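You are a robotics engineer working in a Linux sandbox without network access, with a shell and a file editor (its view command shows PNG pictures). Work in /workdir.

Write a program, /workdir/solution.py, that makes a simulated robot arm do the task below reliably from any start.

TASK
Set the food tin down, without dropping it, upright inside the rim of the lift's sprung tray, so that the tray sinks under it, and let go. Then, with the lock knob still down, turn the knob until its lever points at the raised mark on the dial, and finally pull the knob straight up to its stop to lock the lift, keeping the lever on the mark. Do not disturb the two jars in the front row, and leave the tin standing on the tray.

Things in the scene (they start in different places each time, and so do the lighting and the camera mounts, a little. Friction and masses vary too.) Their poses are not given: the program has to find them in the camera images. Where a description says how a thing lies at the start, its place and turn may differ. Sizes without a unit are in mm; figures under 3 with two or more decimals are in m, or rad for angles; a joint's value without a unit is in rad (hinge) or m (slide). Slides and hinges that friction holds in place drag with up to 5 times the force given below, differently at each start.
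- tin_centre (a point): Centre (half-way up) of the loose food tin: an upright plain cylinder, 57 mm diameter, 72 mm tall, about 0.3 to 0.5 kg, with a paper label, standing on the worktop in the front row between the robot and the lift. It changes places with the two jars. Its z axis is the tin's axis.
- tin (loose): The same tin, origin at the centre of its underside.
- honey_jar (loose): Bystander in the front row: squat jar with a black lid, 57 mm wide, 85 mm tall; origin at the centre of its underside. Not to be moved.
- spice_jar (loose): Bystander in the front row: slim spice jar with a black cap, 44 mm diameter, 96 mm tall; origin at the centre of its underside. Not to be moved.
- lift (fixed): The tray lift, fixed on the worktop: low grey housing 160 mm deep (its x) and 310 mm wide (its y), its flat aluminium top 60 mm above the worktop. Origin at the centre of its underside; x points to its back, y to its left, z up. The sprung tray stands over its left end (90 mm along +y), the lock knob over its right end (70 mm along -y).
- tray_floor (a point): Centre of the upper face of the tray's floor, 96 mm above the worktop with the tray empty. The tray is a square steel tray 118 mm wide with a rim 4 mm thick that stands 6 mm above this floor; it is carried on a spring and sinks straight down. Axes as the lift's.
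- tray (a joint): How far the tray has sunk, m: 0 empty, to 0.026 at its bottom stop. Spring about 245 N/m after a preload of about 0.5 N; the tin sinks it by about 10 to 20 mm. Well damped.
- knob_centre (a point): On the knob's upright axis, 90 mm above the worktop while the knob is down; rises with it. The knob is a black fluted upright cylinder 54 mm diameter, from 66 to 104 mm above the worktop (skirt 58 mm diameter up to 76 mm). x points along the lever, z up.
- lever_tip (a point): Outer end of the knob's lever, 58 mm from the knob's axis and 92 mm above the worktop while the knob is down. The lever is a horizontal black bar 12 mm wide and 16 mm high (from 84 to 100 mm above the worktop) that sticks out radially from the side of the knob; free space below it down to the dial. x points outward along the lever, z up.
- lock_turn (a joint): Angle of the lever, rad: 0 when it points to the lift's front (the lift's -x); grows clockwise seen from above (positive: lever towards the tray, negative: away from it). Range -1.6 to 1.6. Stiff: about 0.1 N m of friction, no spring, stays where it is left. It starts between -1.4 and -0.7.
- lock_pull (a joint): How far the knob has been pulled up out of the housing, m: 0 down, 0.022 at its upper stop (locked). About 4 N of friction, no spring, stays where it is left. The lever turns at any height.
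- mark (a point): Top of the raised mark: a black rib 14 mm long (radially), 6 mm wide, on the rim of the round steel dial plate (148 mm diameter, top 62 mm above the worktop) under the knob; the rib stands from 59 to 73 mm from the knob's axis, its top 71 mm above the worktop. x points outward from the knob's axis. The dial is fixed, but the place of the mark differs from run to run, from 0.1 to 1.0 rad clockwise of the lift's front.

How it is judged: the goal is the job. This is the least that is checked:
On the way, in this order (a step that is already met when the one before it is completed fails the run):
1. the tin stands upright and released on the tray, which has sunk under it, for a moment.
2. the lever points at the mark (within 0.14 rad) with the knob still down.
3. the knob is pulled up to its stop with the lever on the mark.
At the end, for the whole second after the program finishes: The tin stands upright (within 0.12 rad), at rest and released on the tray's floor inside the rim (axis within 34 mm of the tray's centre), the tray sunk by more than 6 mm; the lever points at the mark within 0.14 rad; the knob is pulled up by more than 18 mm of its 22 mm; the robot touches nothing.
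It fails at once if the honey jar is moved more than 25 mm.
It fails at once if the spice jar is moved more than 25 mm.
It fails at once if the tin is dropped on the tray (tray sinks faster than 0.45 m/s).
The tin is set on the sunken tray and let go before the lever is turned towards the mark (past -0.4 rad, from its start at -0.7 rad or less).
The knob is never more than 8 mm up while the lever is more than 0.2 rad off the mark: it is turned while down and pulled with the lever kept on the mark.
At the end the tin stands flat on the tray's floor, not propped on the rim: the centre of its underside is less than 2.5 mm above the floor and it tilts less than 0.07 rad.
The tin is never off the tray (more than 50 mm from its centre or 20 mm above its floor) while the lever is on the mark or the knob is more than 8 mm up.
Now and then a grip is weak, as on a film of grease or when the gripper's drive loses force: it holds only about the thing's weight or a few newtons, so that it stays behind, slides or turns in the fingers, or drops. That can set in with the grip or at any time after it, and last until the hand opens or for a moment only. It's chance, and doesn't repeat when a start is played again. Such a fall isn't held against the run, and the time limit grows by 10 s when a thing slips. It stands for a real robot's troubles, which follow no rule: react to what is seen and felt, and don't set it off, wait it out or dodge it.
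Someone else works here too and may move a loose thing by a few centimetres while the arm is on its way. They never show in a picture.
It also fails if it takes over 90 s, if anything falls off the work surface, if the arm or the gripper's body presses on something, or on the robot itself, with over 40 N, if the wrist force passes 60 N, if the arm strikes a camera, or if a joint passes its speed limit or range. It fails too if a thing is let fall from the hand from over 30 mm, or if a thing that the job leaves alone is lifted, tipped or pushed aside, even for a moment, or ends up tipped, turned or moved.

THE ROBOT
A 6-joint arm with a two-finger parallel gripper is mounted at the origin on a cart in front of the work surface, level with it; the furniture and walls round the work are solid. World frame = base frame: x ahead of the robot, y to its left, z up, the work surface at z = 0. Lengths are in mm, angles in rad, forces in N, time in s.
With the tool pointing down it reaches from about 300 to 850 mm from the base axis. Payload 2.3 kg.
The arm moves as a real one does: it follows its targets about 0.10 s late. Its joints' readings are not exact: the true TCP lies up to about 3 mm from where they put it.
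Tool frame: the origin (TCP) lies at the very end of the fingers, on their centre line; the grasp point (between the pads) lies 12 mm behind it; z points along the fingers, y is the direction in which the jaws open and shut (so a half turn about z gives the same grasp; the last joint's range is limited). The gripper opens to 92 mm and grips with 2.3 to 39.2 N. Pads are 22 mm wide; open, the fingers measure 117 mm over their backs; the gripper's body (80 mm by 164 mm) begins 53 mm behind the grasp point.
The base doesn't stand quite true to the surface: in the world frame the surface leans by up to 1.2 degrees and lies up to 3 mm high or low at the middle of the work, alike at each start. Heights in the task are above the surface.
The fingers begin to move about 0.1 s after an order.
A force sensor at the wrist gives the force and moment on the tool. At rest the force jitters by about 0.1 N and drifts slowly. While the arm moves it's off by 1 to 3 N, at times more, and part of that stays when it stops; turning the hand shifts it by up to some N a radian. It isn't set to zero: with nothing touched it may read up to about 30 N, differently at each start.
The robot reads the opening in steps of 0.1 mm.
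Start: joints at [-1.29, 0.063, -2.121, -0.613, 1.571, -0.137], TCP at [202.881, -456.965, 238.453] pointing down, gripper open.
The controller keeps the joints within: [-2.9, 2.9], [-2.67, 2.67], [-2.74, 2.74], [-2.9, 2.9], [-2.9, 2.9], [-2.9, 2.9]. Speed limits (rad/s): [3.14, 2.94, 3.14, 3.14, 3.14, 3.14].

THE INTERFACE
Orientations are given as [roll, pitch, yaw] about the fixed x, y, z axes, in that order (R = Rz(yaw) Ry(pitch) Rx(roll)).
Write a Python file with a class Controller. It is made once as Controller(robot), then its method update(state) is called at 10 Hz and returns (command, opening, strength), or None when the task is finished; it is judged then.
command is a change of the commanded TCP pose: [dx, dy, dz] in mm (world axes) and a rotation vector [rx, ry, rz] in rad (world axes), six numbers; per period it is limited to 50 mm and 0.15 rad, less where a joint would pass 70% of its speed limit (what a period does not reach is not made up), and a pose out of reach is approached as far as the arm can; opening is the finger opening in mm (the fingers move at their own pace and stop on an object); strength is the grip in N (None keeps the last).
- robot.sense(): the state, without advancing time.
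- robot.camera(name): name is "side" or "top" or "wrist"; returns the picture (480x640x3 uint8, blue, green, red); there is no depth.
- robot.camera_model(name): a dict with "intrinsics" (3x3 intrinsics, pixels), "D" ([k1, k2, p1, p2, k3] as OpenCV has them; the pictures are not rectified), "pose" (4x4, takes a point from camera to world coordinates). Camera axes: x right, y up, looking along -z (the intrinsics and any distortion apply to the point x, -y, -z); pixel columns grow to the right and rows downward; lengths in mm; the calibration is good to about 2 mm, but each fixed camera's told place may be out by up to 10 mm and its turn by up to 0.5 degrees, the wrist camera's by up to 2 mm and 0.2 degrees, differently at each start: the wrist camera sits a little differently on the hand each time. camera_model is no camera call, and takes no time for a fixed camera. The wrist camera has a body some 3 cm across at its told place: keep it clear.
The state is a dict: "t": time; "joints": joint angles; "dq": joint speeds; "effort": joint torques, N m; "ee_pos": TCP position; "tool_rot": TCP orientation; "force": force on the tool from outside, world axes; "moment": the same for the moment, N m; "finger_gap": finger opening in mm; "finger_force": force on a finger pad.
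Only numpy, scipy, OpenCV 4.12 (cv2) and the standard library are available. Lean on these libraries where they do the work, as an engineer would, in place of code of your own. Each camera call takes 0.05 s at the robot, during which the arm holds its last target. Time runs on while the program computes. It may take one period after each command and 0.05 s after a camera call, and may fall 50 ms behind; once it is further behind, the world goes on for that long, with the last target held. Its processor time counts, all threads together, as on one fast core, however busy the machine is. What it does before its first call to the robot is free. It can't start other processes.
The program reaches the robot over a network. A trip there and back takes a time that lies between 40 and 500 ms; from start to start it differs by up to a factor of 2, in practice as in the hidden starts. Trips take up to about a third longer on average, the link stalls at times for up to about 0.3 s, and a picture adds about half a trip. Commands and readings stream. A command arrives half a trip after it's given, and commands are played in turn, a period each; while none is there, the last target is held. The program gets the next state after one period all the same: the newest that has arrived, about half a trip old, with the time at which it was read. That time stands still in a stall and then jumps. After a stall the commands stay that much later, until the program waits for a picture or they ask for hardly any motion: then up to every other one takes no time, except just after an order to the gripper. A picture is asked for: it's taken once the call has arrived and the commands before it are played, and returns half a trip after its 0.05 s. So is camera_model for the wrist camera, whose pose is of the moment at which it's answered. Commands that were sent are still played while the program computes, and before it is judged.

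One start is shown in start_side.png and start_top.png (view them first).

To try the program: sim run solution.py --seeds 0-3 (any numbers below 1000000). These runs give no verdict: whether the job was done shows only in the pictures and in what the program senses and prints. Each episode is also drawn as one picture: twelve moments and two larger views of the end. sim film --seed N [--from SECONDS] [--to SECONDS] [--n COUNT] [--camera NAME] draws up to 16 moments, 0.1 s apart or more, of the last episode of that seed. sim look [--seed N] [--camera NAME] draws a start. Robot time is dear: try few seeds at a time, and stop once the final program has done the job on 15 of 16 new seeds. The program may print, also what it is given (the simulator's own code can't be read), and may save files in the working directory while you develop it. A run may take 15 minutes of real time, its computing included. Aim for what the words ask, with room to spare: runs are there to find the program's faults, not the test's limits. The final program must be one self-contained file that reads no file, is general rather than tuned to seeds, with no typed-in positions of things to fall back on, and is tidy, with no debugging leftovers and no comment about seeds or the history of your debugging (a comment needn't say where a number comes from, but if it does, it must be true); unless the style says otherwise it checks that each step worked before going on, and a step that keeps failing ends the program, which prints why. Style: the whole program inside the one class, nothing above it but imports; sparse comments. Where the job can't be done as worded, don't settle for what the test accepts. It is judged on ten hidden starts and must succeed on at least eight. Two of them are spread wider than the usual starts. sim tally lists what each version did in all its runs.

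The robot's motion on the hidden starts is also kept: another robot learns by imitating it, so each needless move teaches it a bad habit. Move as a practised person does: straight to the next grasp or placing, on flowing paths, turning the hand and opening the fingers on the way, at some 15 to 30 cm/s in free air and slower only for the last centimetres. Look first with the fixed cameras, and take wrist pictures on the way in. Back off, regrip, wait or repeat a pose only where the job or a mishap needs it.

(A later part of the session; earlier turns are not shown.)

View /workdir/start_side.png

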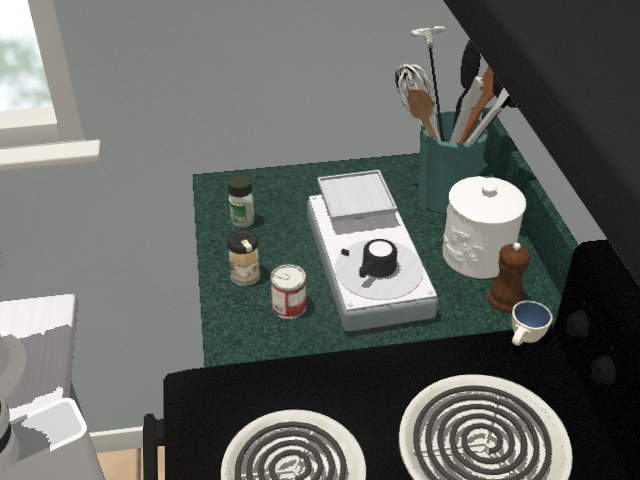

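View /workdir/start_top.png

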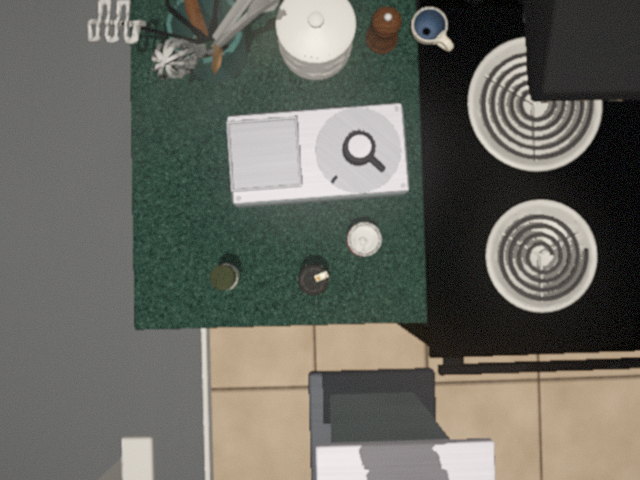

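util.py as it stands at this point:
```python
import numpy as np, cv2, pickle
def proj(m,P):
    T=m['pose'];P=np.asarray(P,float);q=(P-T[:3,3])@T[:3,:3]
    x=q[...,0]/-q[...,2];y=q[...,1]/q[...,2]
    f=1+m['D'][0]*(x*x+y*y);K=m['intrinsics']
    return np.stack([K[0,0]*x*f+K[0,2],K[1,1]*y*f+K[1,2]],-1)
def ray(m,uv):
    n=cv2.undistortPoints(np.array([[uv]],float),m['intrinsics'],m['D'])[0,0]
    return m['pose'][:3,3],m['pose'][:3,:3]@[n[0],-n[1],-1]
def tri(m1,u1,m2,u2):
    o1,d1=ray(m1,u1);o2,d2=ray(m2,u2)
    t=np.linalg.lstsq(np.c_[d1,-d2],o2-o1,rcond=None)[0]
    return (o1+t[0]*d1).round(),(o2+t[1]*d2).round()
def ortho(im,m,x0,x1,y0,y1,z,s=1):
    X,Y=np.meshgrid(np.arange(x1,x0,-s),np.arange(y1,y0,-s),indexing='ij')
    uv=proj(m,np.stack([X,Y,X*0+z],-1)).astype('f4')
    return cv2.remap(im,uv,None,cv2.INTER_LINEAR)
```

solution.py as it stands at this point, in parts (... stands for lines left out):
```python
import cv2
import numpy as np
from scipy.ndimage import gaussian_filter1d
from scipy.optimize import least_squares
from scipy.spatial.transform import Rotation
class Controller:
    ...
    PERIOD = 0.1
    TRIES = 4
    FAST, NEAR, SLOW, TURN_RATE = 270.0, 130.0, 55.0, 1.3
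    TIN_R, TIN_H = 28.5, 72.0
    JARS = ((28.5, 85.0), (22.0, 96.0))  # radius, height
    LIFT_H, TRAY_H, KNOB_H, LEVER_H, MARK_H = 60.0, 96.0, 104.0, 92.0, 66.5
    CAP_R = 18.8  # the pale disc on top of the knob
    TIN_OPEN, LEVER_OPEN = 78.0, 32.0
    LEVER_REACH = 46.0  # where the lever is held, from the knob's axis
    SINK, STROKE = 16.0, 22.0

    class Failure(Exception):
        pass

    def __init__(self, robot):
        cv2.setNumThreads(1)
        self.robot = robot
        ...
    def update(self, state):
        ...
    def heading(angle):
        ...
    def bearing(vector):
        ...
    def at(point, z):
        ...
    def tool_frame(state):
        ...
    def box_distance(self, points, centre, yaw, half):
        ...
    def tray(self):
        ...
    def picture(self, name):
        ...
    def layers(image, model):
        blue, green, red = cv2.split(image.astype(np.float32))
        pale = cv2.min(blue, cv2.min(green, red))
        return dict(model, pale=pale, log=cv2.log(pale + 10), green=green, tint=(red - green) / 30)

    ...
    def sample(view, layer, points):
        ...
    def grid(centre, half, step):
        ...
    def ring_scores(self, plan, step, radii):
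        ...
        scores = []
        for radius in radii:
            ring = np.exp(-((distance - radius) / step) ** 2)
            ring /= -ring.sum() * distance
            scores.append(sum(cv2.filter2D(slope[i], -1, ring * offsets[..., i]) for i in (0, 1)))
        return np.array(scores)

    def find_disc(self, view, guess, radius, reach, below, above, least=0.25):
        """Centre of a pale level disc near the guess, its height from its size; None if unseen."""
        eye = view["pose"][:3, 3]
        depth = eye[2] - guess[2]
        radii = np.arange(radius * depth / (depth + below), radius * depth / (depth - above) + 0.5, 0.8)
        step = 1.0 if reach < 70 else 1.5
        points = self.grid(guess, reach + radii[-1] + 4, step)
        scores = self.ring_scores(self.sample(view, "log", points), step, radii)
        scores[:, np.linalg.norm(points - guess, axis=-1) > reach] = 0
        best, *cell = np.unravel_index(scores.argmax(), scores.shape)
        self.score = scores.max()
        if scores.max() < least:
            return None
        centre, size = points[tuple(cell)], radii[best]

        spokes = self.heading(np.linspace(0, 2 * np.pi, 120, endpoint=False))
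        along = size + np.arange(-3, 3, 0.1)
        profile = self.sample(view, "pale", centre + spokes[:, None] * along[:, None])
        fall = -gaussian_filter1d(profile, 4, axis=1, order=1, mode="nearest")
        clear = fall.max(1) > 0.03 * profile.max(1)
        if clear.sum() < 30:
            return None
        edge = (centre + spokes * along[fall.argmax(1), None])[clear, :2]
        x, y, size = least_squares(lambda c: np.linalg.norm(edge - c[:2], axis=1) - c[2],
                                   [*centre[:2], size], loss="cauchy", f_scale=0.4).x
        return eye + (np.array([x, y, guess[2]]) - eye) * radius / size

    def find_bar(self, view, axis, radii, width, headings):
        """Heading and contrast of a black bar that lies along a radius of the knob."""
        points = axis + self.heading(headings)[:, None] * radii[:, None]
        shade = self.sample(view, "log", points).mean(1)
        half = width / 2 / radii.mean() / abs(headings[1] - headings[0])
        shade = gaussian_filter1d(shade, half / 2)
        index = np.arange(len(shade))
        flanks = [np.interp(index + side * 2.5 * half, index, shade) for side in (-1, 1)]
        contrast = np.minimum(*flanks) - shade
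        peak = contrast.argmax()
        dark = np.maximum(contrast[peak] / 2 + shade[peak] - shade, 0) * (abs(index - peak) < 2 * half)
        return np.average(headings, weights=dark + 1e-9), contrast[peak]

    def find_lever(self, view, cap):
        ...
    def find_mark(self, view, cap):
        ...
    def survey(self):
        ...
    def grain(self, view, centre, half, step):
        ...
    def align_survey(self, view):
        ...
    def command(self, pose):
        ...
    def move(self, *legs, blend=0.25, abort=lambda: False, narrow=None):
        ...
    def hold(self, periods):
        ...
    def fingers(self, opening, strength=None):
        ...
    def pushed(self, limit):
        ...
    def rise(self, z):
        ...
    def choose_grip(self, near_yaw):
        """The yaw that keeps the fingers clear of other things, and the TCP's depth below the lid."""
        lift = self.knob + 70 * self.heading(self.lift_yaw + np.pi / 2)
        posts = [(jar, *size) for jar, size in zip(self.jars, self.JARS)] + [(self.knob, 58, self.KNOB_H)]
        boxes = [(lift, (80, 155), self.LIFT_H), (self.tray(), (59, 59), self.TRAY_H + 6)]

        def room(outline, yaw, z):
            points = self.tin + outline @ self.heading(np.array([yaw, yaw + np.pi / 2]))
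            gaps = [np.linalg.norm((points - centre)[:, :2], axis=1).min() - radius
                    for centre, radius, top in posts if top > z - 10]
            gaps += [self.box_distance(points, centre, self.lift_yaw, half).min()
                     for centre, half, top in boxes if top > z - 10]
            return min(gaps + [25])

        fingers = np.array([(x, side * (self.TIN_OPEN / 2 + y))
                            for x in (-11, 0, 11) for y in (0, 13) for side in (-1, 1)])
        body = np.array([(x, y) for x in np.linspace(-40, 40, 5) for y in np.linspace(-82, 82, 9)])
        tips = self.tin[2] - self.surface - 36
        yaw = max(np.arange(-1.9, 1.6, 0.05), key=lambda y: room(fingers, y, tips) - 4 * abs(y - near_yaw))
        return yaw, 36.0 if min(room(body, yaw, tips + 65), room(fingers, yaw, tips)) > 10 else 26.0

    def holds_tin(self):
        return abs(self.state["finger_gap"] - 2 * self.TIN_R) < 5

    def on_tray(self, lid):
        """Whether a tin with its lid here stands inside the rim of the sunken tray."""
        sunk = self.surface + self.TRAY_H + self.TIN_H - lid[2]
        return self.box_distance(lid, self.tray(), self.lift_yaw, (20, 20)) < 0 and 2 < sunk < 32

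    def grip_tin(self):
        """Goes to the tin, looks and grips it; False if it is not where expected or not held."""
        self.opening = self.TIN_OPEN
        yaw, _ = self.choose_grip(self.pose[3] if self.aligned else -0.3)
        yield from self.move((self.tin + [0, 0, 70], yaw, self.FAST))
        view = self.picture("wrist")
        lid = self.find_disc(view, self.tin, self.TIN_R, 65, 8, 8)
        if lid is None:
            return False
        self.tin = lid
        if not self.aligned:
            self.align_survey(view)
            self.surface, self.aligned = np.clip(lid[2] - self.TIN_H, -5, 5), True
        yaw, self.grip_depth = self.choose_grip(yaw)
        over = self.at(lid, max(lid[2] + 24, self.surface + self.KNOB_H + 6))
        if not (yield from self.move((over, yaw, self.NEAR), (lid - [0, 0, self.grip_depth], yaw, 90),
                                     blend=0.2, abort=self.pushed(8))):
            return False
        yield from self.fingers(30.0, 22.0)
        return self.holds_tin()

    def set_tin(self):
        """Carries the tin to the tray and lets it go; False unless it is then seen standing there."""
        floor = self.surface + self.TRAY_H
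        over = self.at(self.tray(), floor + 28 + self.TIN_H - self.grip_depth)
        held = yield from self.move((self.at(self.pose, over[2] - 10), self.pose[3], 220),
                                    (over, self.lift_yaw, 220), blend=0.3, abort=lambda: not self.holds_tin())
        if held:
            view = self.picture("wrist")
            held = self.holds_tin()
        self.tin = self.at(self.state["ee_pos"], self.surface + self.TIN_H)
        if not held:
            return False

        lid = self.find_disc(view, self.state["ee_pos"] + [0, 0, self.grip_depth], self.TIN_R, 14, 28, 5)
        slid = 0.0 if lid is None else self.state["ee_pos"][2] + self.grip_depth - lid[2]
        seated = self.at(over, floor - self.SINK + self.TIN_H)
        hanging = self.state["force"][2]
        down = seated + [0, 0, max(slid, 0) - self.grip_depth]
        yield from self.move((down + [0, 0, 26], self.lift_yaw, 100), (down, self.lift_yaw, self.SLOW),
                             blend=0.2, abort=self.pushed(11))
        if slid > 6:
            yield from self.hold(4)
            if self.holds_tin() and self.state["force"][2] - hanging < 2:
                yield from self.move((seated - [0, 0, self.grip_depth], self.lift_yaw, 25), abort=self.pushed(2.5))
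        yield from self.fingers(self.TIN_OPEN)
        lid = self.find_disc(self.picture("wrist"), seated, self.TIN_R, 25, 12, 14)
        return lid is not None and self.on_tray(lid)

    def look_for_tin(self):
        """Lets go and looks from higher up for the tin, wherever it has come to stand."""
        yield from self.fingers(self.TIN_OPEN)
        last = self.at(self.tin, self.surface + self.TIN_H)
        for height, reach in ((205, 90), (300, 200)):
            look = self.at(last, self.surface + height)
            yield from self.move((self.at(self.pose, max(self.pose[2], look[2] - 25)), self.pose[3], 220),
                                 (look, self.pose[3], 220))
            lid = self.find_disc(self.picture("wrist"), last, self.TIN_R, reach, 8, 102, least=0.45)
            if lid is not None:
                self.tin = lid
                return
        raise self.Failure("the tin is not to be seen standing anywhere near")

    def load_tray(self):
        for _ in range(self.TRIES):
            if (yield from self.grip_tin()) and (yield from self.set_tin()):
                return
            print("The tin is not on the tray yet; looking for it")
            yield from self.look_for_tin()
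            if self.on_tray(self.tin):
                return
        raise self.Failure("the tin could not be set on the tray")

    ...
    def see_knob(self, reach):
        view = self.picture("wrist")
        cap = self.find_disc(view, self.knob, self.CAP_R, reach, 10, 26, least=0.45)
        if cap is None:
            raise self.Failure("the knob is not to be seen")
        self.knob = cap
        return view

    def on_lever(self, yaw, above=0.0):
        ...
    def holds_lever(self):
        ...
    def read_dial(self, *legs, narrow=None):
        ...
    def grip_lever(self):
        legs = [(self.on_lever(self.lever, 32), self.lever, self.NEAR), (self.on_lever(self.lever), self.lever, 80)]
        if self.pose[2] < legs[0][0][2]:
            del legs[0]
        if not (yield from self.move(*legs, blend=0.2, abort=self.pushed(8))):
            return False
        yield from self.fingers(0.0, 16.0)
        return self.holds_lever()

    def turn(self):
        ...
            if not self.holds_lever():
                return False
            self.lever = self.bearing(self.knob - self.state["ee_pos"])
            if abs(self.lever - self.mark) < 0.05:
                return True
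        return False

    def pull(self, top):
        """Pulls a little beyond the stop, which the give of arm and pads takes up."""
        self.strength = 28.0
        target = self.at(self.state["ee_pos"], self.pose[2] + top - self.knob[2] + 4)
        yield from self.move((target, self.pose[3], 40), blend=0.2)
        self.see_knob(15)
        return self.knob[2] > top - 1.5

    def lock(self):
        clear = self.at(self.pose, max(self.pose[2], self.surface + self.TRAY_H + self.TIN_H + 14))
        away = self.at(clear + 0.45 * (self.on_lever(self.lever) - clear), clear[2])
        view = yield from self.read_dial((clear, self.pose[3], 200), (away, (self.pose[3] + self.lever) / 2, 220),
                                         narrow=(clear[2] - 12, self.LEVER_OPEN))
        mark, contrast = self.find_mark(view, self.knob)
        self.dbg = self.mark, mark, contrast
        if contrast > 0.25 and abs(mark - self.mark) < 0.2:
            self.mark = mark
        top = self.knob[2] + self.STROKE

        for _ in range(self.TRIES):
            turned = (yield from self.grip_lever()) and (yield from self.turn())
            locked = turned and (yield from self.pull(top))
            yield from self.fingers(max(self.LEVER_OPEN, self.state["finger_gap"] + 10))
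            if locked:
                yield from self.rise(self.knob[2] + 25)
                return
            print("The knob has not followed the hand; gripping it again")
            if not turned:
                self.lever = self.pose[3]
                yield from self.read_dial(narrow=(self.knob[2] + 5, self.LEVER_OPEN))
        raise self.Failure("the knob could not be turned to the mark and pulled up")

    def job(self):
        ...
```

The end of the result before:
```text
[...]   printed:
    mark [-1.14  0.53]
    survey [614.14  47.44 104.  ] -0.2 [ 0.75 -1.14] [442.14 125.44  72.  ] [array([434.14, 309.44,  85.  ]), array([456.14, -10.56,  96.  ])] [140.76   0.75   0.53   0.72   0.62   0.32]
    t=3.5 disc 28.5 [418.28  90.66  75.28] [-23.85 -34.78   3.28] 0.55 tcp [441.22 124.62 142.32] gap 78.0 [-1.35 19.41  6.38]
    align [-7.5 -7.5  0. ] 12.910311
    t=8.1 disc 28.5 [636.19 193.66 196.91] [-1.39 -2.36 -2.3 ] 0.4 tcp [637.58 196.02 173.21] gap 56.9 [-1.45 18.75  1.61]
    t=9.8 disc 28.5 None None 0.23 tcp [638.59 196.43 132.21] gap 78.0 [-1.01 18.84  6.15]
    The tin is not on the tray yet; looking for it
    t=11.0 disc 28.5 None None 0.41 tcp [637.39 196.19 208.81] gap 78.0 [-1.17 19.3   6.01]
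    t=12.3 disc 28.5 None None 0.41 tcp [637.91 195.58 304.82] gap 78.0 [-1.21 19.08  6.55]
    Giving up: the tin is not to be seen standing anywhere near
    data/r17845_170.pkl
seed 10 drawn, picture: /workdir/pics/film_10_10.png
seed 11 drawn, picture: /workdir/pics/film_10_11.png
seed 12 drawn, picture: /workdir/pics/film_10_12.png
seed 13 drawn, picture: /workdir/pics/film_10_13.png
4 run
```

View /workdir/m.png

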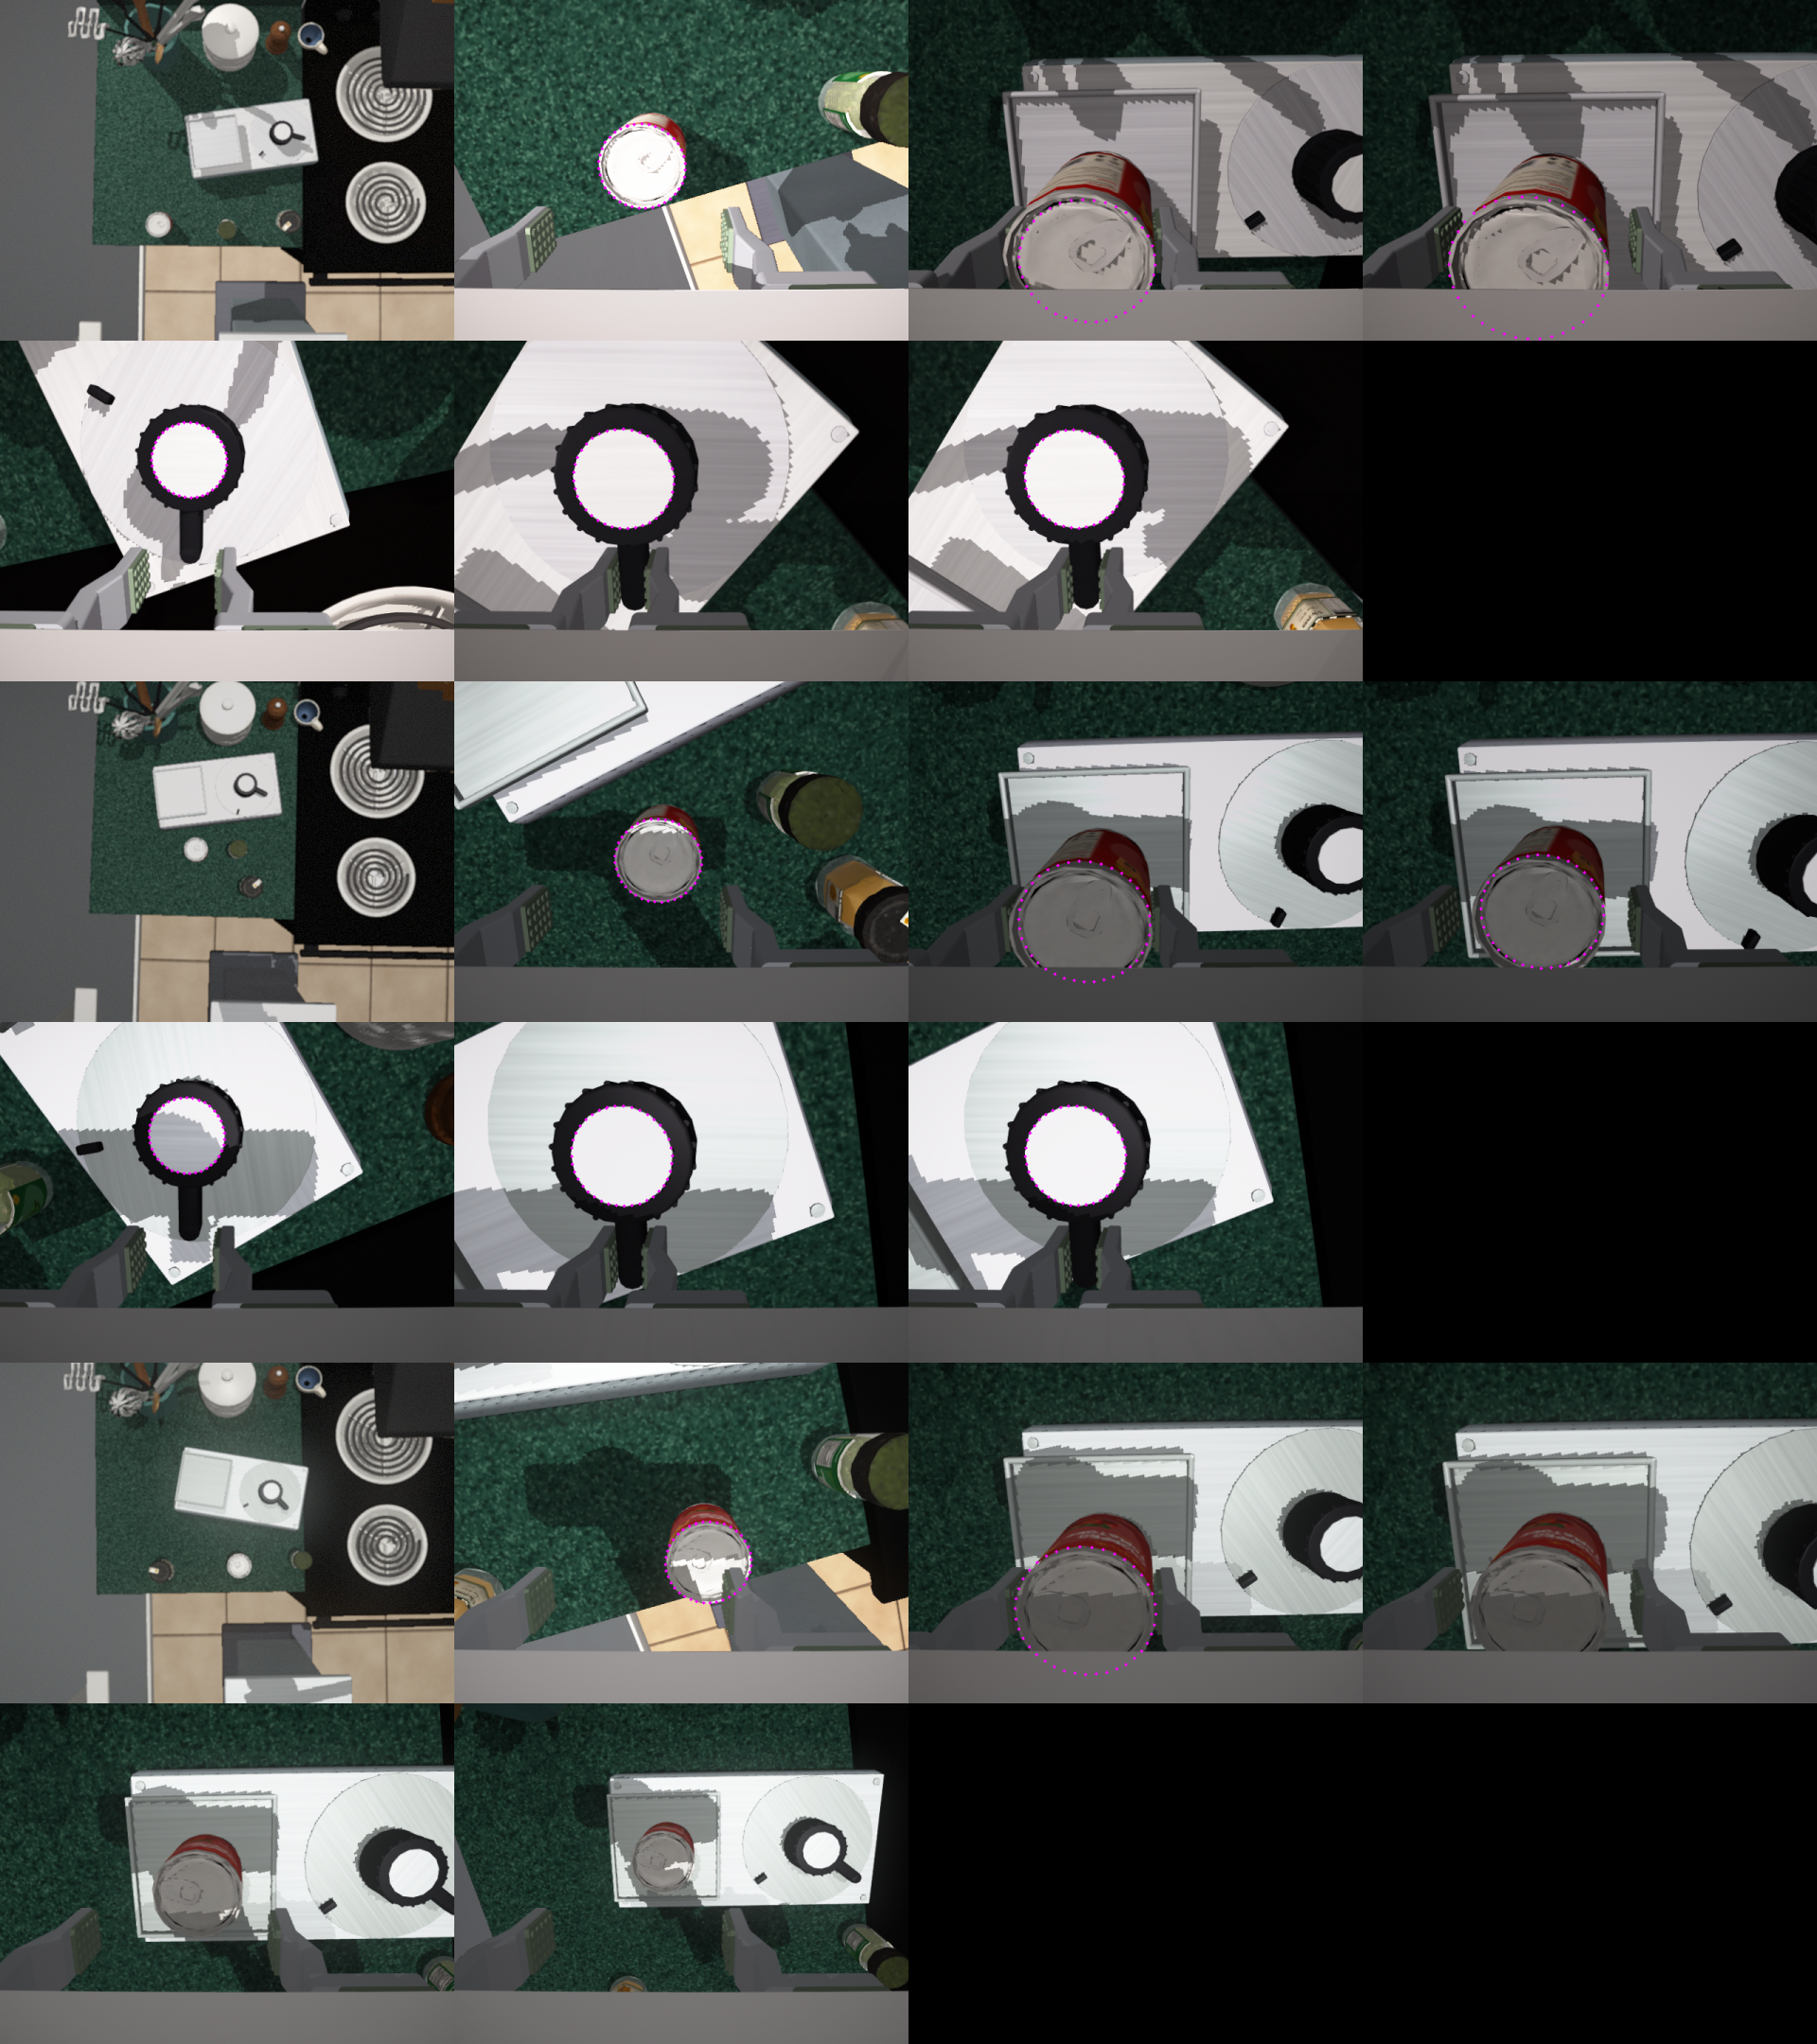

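```bash
cd /workdir; cat > t4.py <<'E'
import solution,pickle,cv2,numpy as np,glob
from util import *
np.set_printoptions(precision=0,suppress=True,linewidth=200)
c=solution.Controller(None);R=[]
for f in sorted(glob.glob('data/r*')):
    d=pickle.load(open(f,'rb'));I=[]
    for k in (1,2,3):
        im,m,st=d['pics'][k];a,r=[(a,r) for kk,a,r in d['ev'] if kk==k][0]
        p=r if k==1 else a[0]-[0,0,2]
        I.append(ortho(im,m,p[0]-40,p[0]+60,p[1]-50,p[1]+50,p[2],.2)[:500,:500])
        if k==1:
            rr=np.arange(21,31,.4);print(c.sample(c.layers(im,m),'pale',p+c.heading(np.linspace(0,6.28,100))[:,None]*rr[:,None]).mean(0))
    R.append(np.vstack(I))
print(rr*10)
cv2.imwrite('m.png',np.hstack(R))
E
python3 t4.py
```

View /workdir/m.png

```text
[252. 252. 251. 250. 247. 241. 231. 225. 217. 219. 224. 219. 201. 183. 190. 220. 235. 231. 203. 143.  91.  79.  84.  88.  88.]
[161. 161. 162. 161. 157. 150. 143. 134. 133. 139. 137. 131. 127. 128. 135. 141. 144. 138. 122.  95.  72.  62.  60.  61.  63.]
[140. 144. 146. 144. 141. 136. 128. 123. 123. 118. 119. 117. 112. 106. 106. 125. 145. 146. 121.  72.  37.  25.  20.  20.  22.]
[252. 252. 251. 249. 246. 235. 218. 212. 211. 205. 208. 206. 198. 192. 208. 237. 247. 239. 204. 129.  70.  53.  53.  59.  64.]
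[210. 214. 218. 222. 226. 230. 234. 238. 242. 246. 250. 254. 258. 262. 266. 270. 274. 278. 282. 286. 290. 294. 298. 302. 306.]
```

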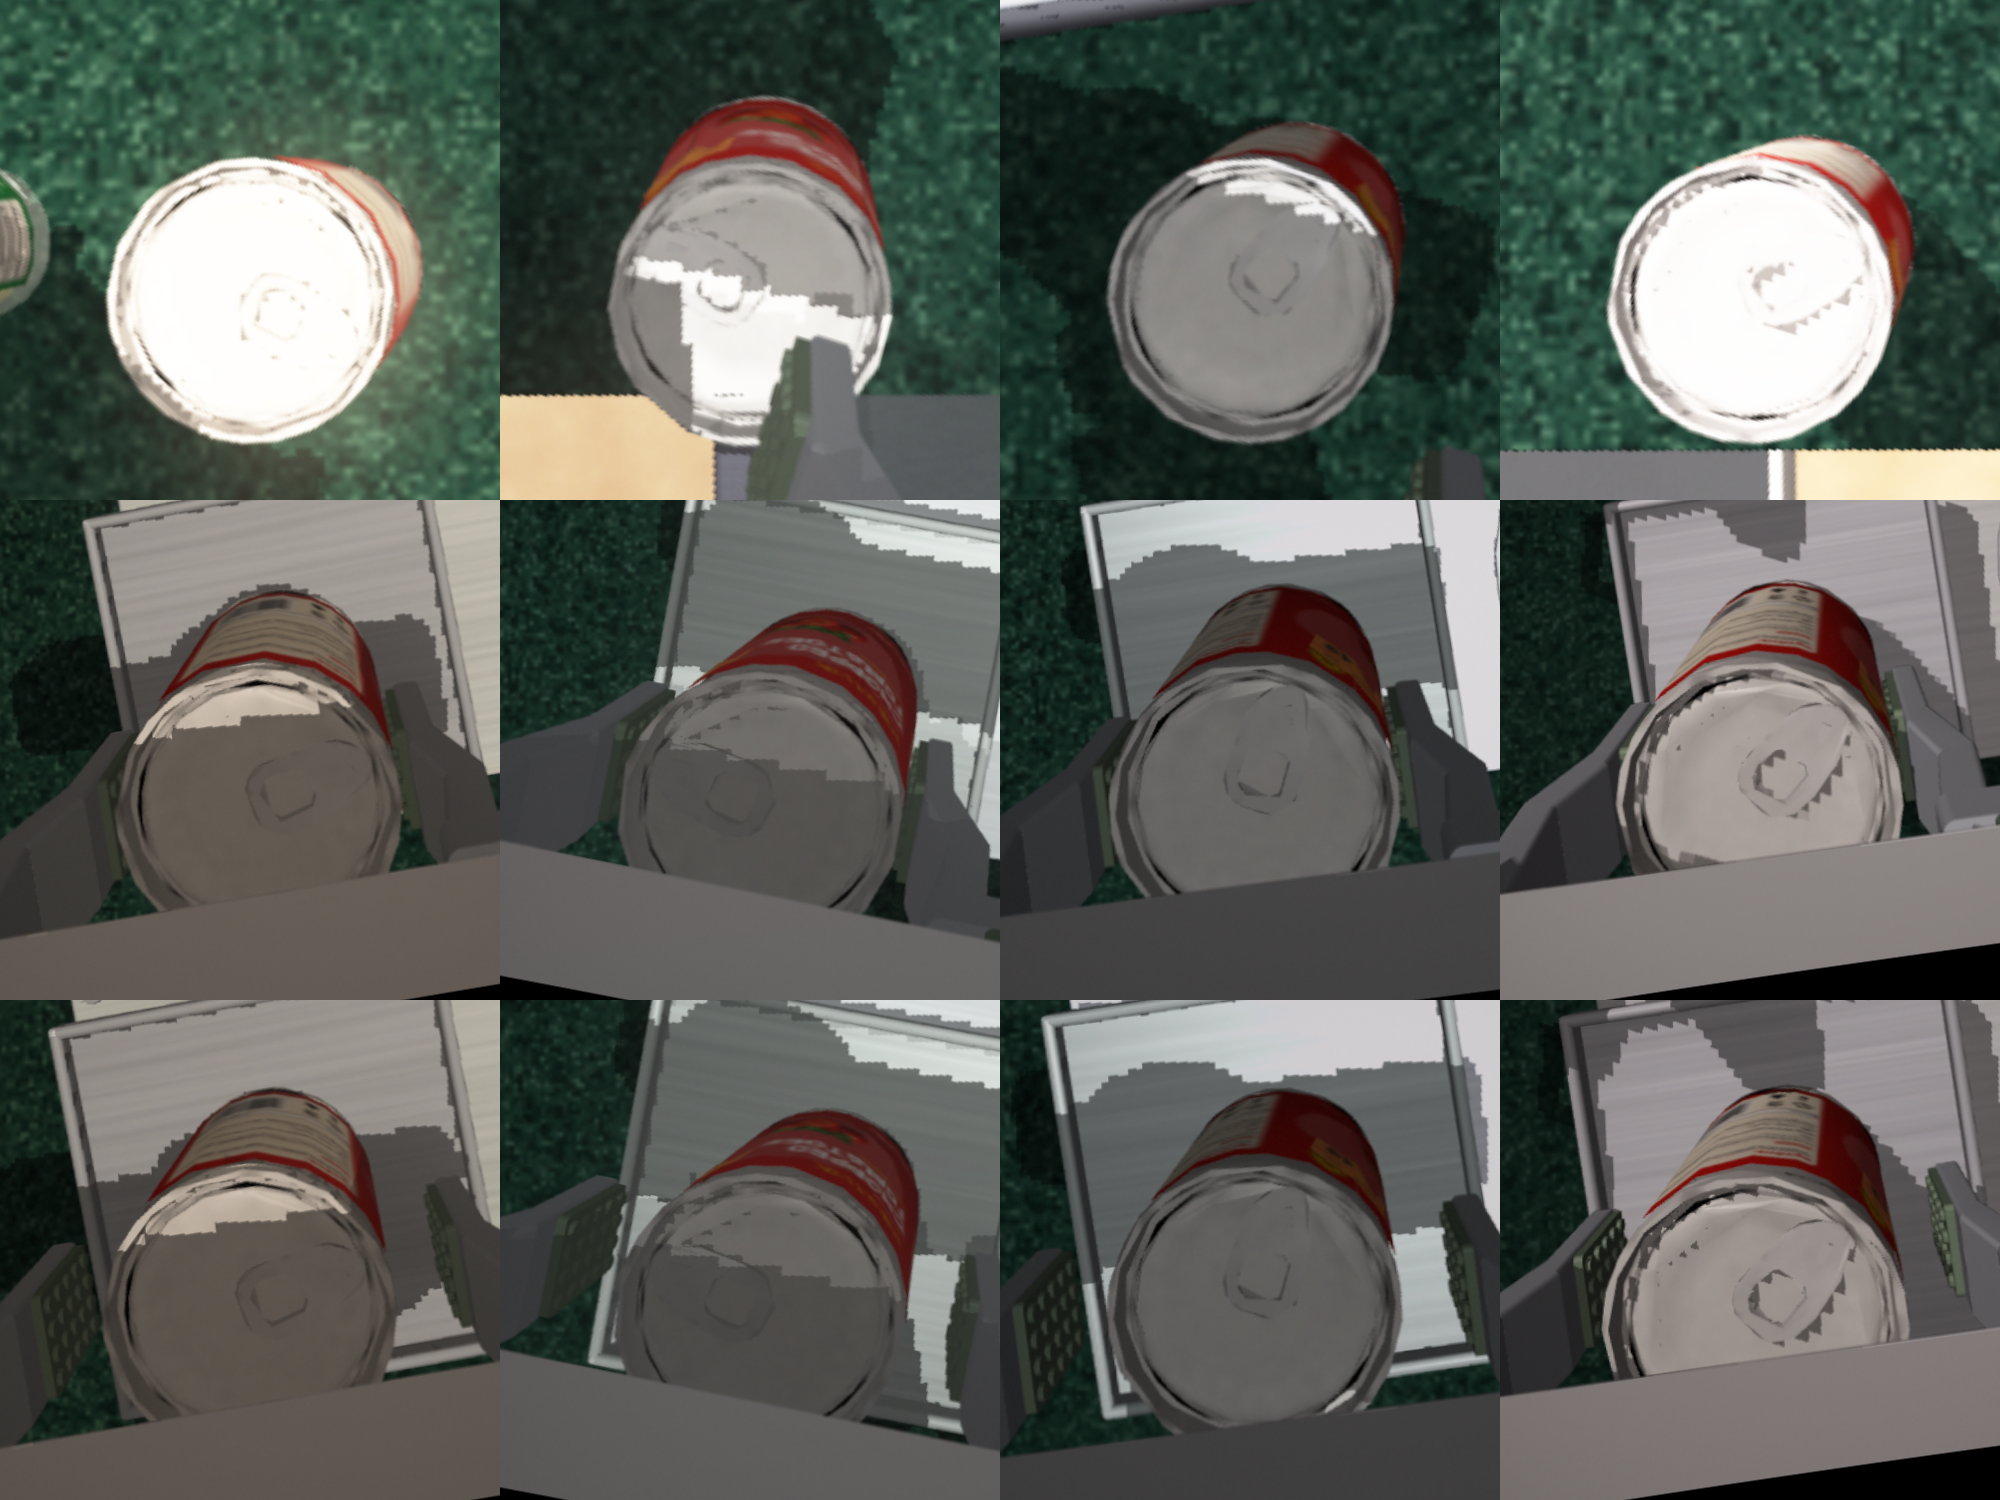

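```bash
cd /workdir; python3 - <<'E'
s=open('solution.py').read()
s=s.replace('''        return dict(model, pale=pale, log=cv2.log(pale + 10), green=green, tint=(red - green) / 30)''',
'''        warm = np.clip((red - blue) / (red + blue + 10) / 0.35, 0, 1)
        return dict(model, pale=pale, log=cv2.log(pale + 10), green=green, tint=(red - green) / 30, warm=warm)''')
s=s.replace('''    def find_bar(''','''    def tin_scores(self, view, lids, margin, count):
        """How well upright tins with these lid centres explain the label's borders and the lid's edge."""
        spokes = self.heading(np.linspace(0, 2 * np.pi, count, endpoint=False))

        def step_across(layer, z):
            inner, outer = (self.sample(view, layer, lids[:, None] + (spokes * (self.TIN_R + m) + [0, 0, z]))
                            for m in (-margin, margin))
            return inner - outer

        facing = np.clip(((view["pose"][:3, 3] - lids) @ spokes.T - self.TIN_R) / 15, 0, 1)
        label = facing * (step_across("warm", 2 - self.TIN_H) - step_across("warm", -2))
        edge = np.tanh(step_across("log", 0) / 0.6)
        return label.sum(1) / np.maximum(2 * facing.sum(1), count / 3), np.maximum(edge, -edge / 2).mean(1)

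    def find_tin(self, view, guess, reach, rises):
        """Centre of the tin's lid, sought round the guess at these heights above it; None if unseen."""
        eye = view["pose"][:3, 3]
        lids = np.concatenate([self.grid(guess + [0, 0, rise], reach, 4.0).reshape(-1, 3) for rise in rises])
        lids = lids[np.linalg.norm((lids - guess)[:, :2], axis=1) <= reach]
        best = lids[sum(self.tin_scores(view, lids, 3.0, 24)).argmax()]
        for step, margin in ((1.5, 2.0), (0.6, 1.0)):
            around = self.grid(best, 2 * step, step).reshape(-1, 3)
            lids = np.concatenate([around + (around - eye) * dz / (best[2] - eye[2])
                                   for dz in np.arange(-4, 5) * 1.5 * step])
            label, edge = self.tin_scores(view, lids, margin, 60)
            index = (label + edge).argmax()
            best = lids[index]
        self.score = label[index], edge[index]
        return best if label[index] > 0.15 and label[index] + edge[index] > 0.55 else None

    def find_bar(''')
open('solution.py','w').write(s)
E
cat > t5.py <<'E'
import solution,pickle,cv2,numpy as np,glob,time
from util import *
np.set_printoptions(precision=2,suppress=True,linewidth=200)
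c=solution.Controller(None)
for f in sorted(glob.glob('data/r*'))[:4]:
    d=pickle.load(open(f,'rb'));print(f)
    for k,a,r in d['ev']:
        im,m,st=d['pics'][k];v=c.layers(im,m);t=time.process_time()
        if a[1]==18.8:
            q=c.find_tin(v,c.at(a[0],74),120,(0,60,84))
        else: q=c.find_tin(v,a[0],*{65:(64,(0,)),20:(12,(0,-8,-16,-24)),14:(12,(0,-8,-16,-24)),25:(24,(-8,0,8))}.get(a[2],(min(a[2],160),(0,60,84))))
        print('  ',a[1:3],'old',None if r is None else r-a[0],'new',None if q is None else q-a[0],np.array(c.score),round(time.process_time()-t,3))
for f in sorted(glob.glob('data/h*')):
    d=pickle.load(open(f,'rb'));knob,c.lift_yaw,tin,th=d['est'];v=c.layers(*d['tin'][:2])
    print(c.find_disc(v,tin,28.5,65,8,8),c.find_tin(v,tin,64,(0,)),np.array(c.score))
    for k in ('tray','mid','lever'):print('   ',k,c.find_tin(c.layers(*d[k][:2]),c.at(d[k][4],74),160,(0,60,84)),np.array(c.score))
E
python3 t5.py
```

```text
data/r17682_584.pkl
   (28.5, 65) old [  6.9  -12.69   2.29] new [  6.88 -12.8    4.5 ] [0.53 0.9 ] 0.018
   (28.5, 20) old [-2.15 -1.79 -2.02] new [-1.83 -1.87 -2.6 ] [0.67 0.58] 0.011
   (28.5, 25) old [-0.79 -0.31  2.89] new [ 2.31 -1.26 13.4 ] [0.42 0.32] 0.013
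   (18.8, 30) old [ 1.03 -3.41  4.17] new None [-0.    0.42] 0.215
   (18.8, 15) old [-0.12  1.3   0.66] new None [0.03 0.39] 0.208
   (18.8, 15) old [-0.09  2.24  0.91] new None [0.   0.39] 0.211
   (18.8, 15) old [-0.28  2.36 21.74] new None [0.02 0.98] 0.21
data/r17845_170.pkl
   (28.5, 65) old [-23.85 -34.78   3.28] new [-25.01 -34.56   1.35] [0.88 0.73] 0.017
   (28.5, 14) old [-1.39 -2.36 -2.3 ] new [ -5.46  -0.65 -15.9 ] [0.86 0.45] 0.011
   (28.5, 25) old None new [-4.05 -1.46 -9.9 ] [0.92 0.39] 0.013
   (28.5, 90) old None new [-2.55 -2.71 79.95] [0.9  0.44] 0.056
   (28.5, 200) old None new [-4.17 -2.02 63.6 ] [0.88 0.42] 0.501
data/r17848_264.pkl
   (28.5, 65) old [-0.64 -7.67  2.48] new [-0.56 -7.64  1.35] [0.77 0.97] 0.018
   (28.5, 14) old [ -1.98  -0.88 -11.79] new [-1.95 -0.7  -9.8 ] [0.83 0.49] 0.012
   (28.5, 25) old [ -2.07  -1.1  -10.68] new [ 2.71 -1.35  8.9 ] [0.64 0.38] 0.014
   (18.8, 30) old [4.53 2.71 5.57] new None [0.   0.54] 0.211
   (18.8, 15) old [-0.45 -1.68  0.9 ] new None [-0.    0.55] 0.218
   (18.8, 15) old [-0.2   0.   22.07] new None [0.   0.99] 0.191
data/r17850_414.pkl
   (28.5, 65) old [10.67 -0.55  1.22] new [10.83 -0.74  3.6 ] [0.67 0.95] 0.019
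   (28.5, 14) old [ -7.76  -3.61 -15.16] new [-1.68 -1.67 -9.35] [0.77 0.52] 0.011
   (28.5, 25) old [-0.08 -1.78  5.  ] new [-0.15 -1.72  4.4 ] [0.79 0.41] 0.013
   (18.8, 30) old [ 4.21 -0.81  4.01] new None [0.   0.45] 0.205
   (18.8, 15) old [-3.52  1.29 -0.03] new None [0.   0.44] 0.22
   (18.8, 15) old [-0.18  0.13 22.09] new None [-0.01  0.99] 0.215
[450.59 108.14  78.93] [450.31 109.8   77.4 ] [0.59 0.82]
    tray None [0.   0.46]
    mid [446.2  106.35  65.9 ] [0.54 0.46]
    lever [479.6   94.06 124.1 ] [0.29 0.28]
[451.88 -14.11  73.28] [451.83 -14.36  73.8 ] [0.74 0.99]
    tray None [-0.   0.3]
    mid None [-0.   0.4]
    lever None [0.01 0.5 ]
[448.78  38.3   74.9 ] [449.04  38.28  76.05] [0.68 0.93]
    tray None [0.  0.4]
    mid None [-0.   0.3]
    lever None [-0.    0.41]
```

```bash
cd /workdir; python3 - <<'E'
s=open('solution.py').read()
def between(a,b,new):
    global s
    i=s.index(a);j=s.index(b,i);s=s[:i]+new+s[j:]
between("    def find_tin(","    def find_bar(",'''    def find_tin(self, view, guess, reach):
        """Centre of the lid of the tin, standing on worktop, lift or tray near the guess; None if unseen."""
        for half, step, margin, count in ((reach, 4.0, 3.0, 24), (5, 1.0, 1.5, 60)):
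            lids = self.standing(self.grid(guess, half, step).reshape(-1, 3))
            label, edge = self.tin_scores(view, lids, margin, count)
            best = (label + edge).argmax()
            guess = lids[best]
        self.score = label[best], edge[best]
        return guess if label[best] > 0.2 and label[best] + edge[best] > 0.65 else None

''')
s=s.replace('''    # Vision
''','''    def lift(self):
        return self.knob + 70 * self.heading(self.lift_yaw + np.pi / 2)

    def standing(self, points):
        """Where the lid is when the tin stands at each of these places."""
        support = np.select([self.box_distance(points, self.tray(), self.lift_yaw, (59, 59)) < 0,
                             self.box_distance(points, self.lift(), self.lift_yaw, (80, 155)) < 0],
                            [self.TRAY_H - self.SINK, self.LIFT_H], 0.0)
        return np.column_stack([points[:, :2], self.surface + support + self.TIN_H])

    # Vision
''')
s=s.replace("""        lift = self.knob + 70 * self.heading(self.lift_yaw + np.pi / 2)
""","").replace("[(lift, (80","[(self.lift(), (80")
between("    def on_tray(","    def load_tray(",'''    def on_tray(self, lid):
        return self.box_distance(lid, self.tray(), self.lift_yaw, (21, 21)) < 0

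    def grip_tin(self):
        """Goes to the tin, looks and grips it; False if it is not where expected or not held."""
        self.opening = self.TIN_OPEN
        yaw, _ = self.choose_grip(self.pose[3] if self.aligned else -0.3)
        yield from self.move((self.tin + [0, 0, 70], yaw, self.FAST))
        view = self.picture("wrist")
        if not self.aligned:
            self.align_survey(view)
        lid = self.find_tin(view, self.tin, 64)
        if lid is None:
            return False
        if not self.aligned:
            disc = self.find_disc(view, lid, self.TIN_R, 5, 6, 6)
            if disc is not None and abs(disc[2] - lid[2]) < 7:
                lid, self.surface = disc, disc[2] - self.TIN_H
        self.tin, self.aligned = lid, True
        yaw, self.grip_depth = self.choose_grip(yaw)
        over = self.at(lid, max(lid[2] + 24, self.surface + self.KNOB_H + 6))
        if not (yield from self.move((over, yaw, self.NEAR), (lid - [0, 0, self.grip_depth], yaw, 90),
                                     blend=0.2, abort=self.pushed(8))):
            return False
        yield from self.fingers(30.0, self.TIN_GRIP)
        return self.holds_tin()

    def set_tin(self):
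        """Carries the tin to the tray and lets it go; False unless it is then seen standing there."""
        seated = self.standing(self.tray()[None])[0]
        down = seated - [0, 0, self.grip_depth]
        touch = down + [0, 0, self.SINK + 8]
        over = touch + [0, 0, 24]
        pushed = self.pushed(10)
        yield from self.move((self.at(self.pose, over[2] - 8), self.pose[3], 220), (over, self.lift_yaw, 220),
                             (touch, self.lift_yaw, 100), (down, self.lift_yaw, self.SLOW),
                             blend=0.3, abort=lambda: pushed() or not self.holds_tin())
        self.tin = self.at(self.state["ee_pos"], seated[2])
        if not (self.holds_tin() and self.on_tray(self.pose[:3])):
            return False
        yield from self.fingers(self.TIN_OPEN)
        lid = self.find_tin(self.picture("wrist"), seated, 28)
        return lid is not None and self.on_tray(lid)

    def look_for_tin(self):
        """Lets go and looks from higher up for the tin, wherever it has come to stand."""
        yield from self.fingers(self.TIN_OPEN)
        for height, reach in ((200, 80), (300, 180)):
            look = self.at(self.tin, self.surface + height)
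            yield from self.move((self.at(self.pose, max(self.pose[2], look[2] - 25)), self.pose[3], 220),
                                 (look, self.pose[3], 220))
            lid = self.find_tin(self.picture("wrist"), self.tin, reach)
            if lid is not None:
                self.tin = lid
                return
        raise self.Failure("the tin is not to be seen standing anywhere near")

''')
between("    def pull(","    def lock(",'''    def pull(self, top):
        """Pulls the knob up until its cap is seen at the top; the give of arm and pads is added."""
        self.strength = self.PULL_GRIP
        for give in (3.0, 1.0):
            target = self.at(self.state["ee_pos"], self.pose[2] + top - self.knob[2] + give)
            yield from self.move((target, self.pose[3], 40), blend=0.2)
            self.see_knob(15)
            if not 0.7 < top - self.knob[2] < 4:
                break
        return top - self.knob[2] < 1.8

''')
s=s.replace("""        top = self.knob[2] + self.STROKE

""","""        bottom = self.knob[2] + 1

""").replace("""            locked = turned and (yield from self.pull(top))
""","""            bottom = min(bottom, self.knob[2]) if turned else bottom
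            locked = turned and (yield from self.pull(bottom + self.STROKE))
""")
s=s.replace("self.fingers(0.0, 16.0)","self.fingers(0.0, self.TURN_GRIP)")
s=s.replace("    SINK, STROKE = 16.0, 22.0\n","    SINK, STROKE = 15.0, 22.0\n    TIN_GRIP, TURN_GRIP, PULL_GRIP = 18.0, 15.0, 24.0  # moderate, so that the pads give before the wrist is overloaded\n")
s=s.replace("reach, below, above, least=0.25):","reach, below, above):").replace("scores.max() < least","scores.max() < 0.45").replace(", least=0.45","")
s=s.replace("        step = 1.0 if reach < 70 else 1.5\n","        step = 1.0\n")
open('solution.py','w').write(s)
s=open('devtail.py').read()
s+='''    def find_tin(s,v,g,reach):
        r=super().find_tin(v,g,reach);s.ev.append((len(s.pics)-1,(g,28.5,reach),r))
        print(f"t={s.state['t']:.1f} TIN",reach,r,None if r is None else r-g,np.array(getattr(s,'score',0)),'tcp',s.state['ee_pos'],s.state['force']);return r
'''
open('devtail.py','w').write(s)
E
cat > t5.py <<'E'
import solution,pickle,cv2,numpy as np,glob,time
np.set_printoptions(precision=2,suppress=True,linewidth=200)
for f in sorted(glob.glob('data/r*'))[:4]:
    d=pickle.load(open(f,'rb'));print(f)
    c=solution.Controller(None);c.picture=lambda n:c.layers(*d['pics'][0][:2]);c.survey();c.pose=d['pics'][1][2]['ee_pos'];c.align_survey(c.layers(*d['pics'][1][:2]));c.surface=2.5
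    for k,a,r in d['ev']:
        if k==2:continue
        im,m,st=d['pics'][k];v=c.layers(im,m);t=time.process_time()
        q=c.find_tin(v,a[0],{65:64,25:28,90:80}.get(a[2],180))
        print('  ',a[1:3],q,None if q is None else q-a[0],np.array(c.score),round(time.process_time()-t,3))
E
python3 t5.py
```

```text
data/r17682_584.pkl
   (28.5, 65) [449.   40.   74.5] [  7.  -12.    2.5] [0.44 0.86] 0.014
   (28.5, 25) [638.43 321.19 155.5 ] [0.  0.  3.5] [0.55 0.53] 0.006
   (18.8, 30) None None [0.01 0.38] 0.209
   (18.8, 15) None None [0.02 0.36] 0.187
   (18.8, 15) None None [0.   0.34] 0.197
   (18.8, 15) None None [0.   0.33] 0.184
data/r17845_170.pkl
   (28.5, 65) [417.14  90.44  74.5 ] [-25.  -35.    2.5] [0.88 0.75] 0.014
   (28.5, 25) [636.42 194.75 155.5 ] [-2.   -2.    0.22] [0.88 0.36] 0.006
   (28.5, 90) [634.58 193.02 155.5 ] [-3.   -3.   80.22] [0.88 0.46] 0.02
   (28.5, 200) [634.58 193.02 155.5 ] [-3.   -3.   80.22] [0.86 0.36] 0.198
data/r17848_264.pkl
   (28.5, 65) [532.49 206.68  74.5 ] [-1.  -8.   2.5] [0.72 0.98] 0.014
   (28.5, 25) [667.25 244.33 155.5 ] [ 0.   -2.    1.02] [0.74 0.46] 0.006
   (18.8, 30) None None [-0.    0.38] 0.205
   (18.8, 15) None None [-0.   0.4] 0.188
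   (18.8, 15) None None [0.   0.45] 0.202
data/r17850_414.pkl
   (28.5, 65) [418.56 305.14  74.5 ] [11.   0.   2.5] [0.62 0.94] 0.014
   (28.5, 25) [612.73 171.07 155.5 ] [-1.   -3.    2.28] [0.69 0.4 ] 0.005
   (18.8, 30) None None [0.   0.33] 0.201
   (18.8, 15) None None [0.   0.33] 0.205
   (18.8, 15) None None [0.   0.33] 0.193
```

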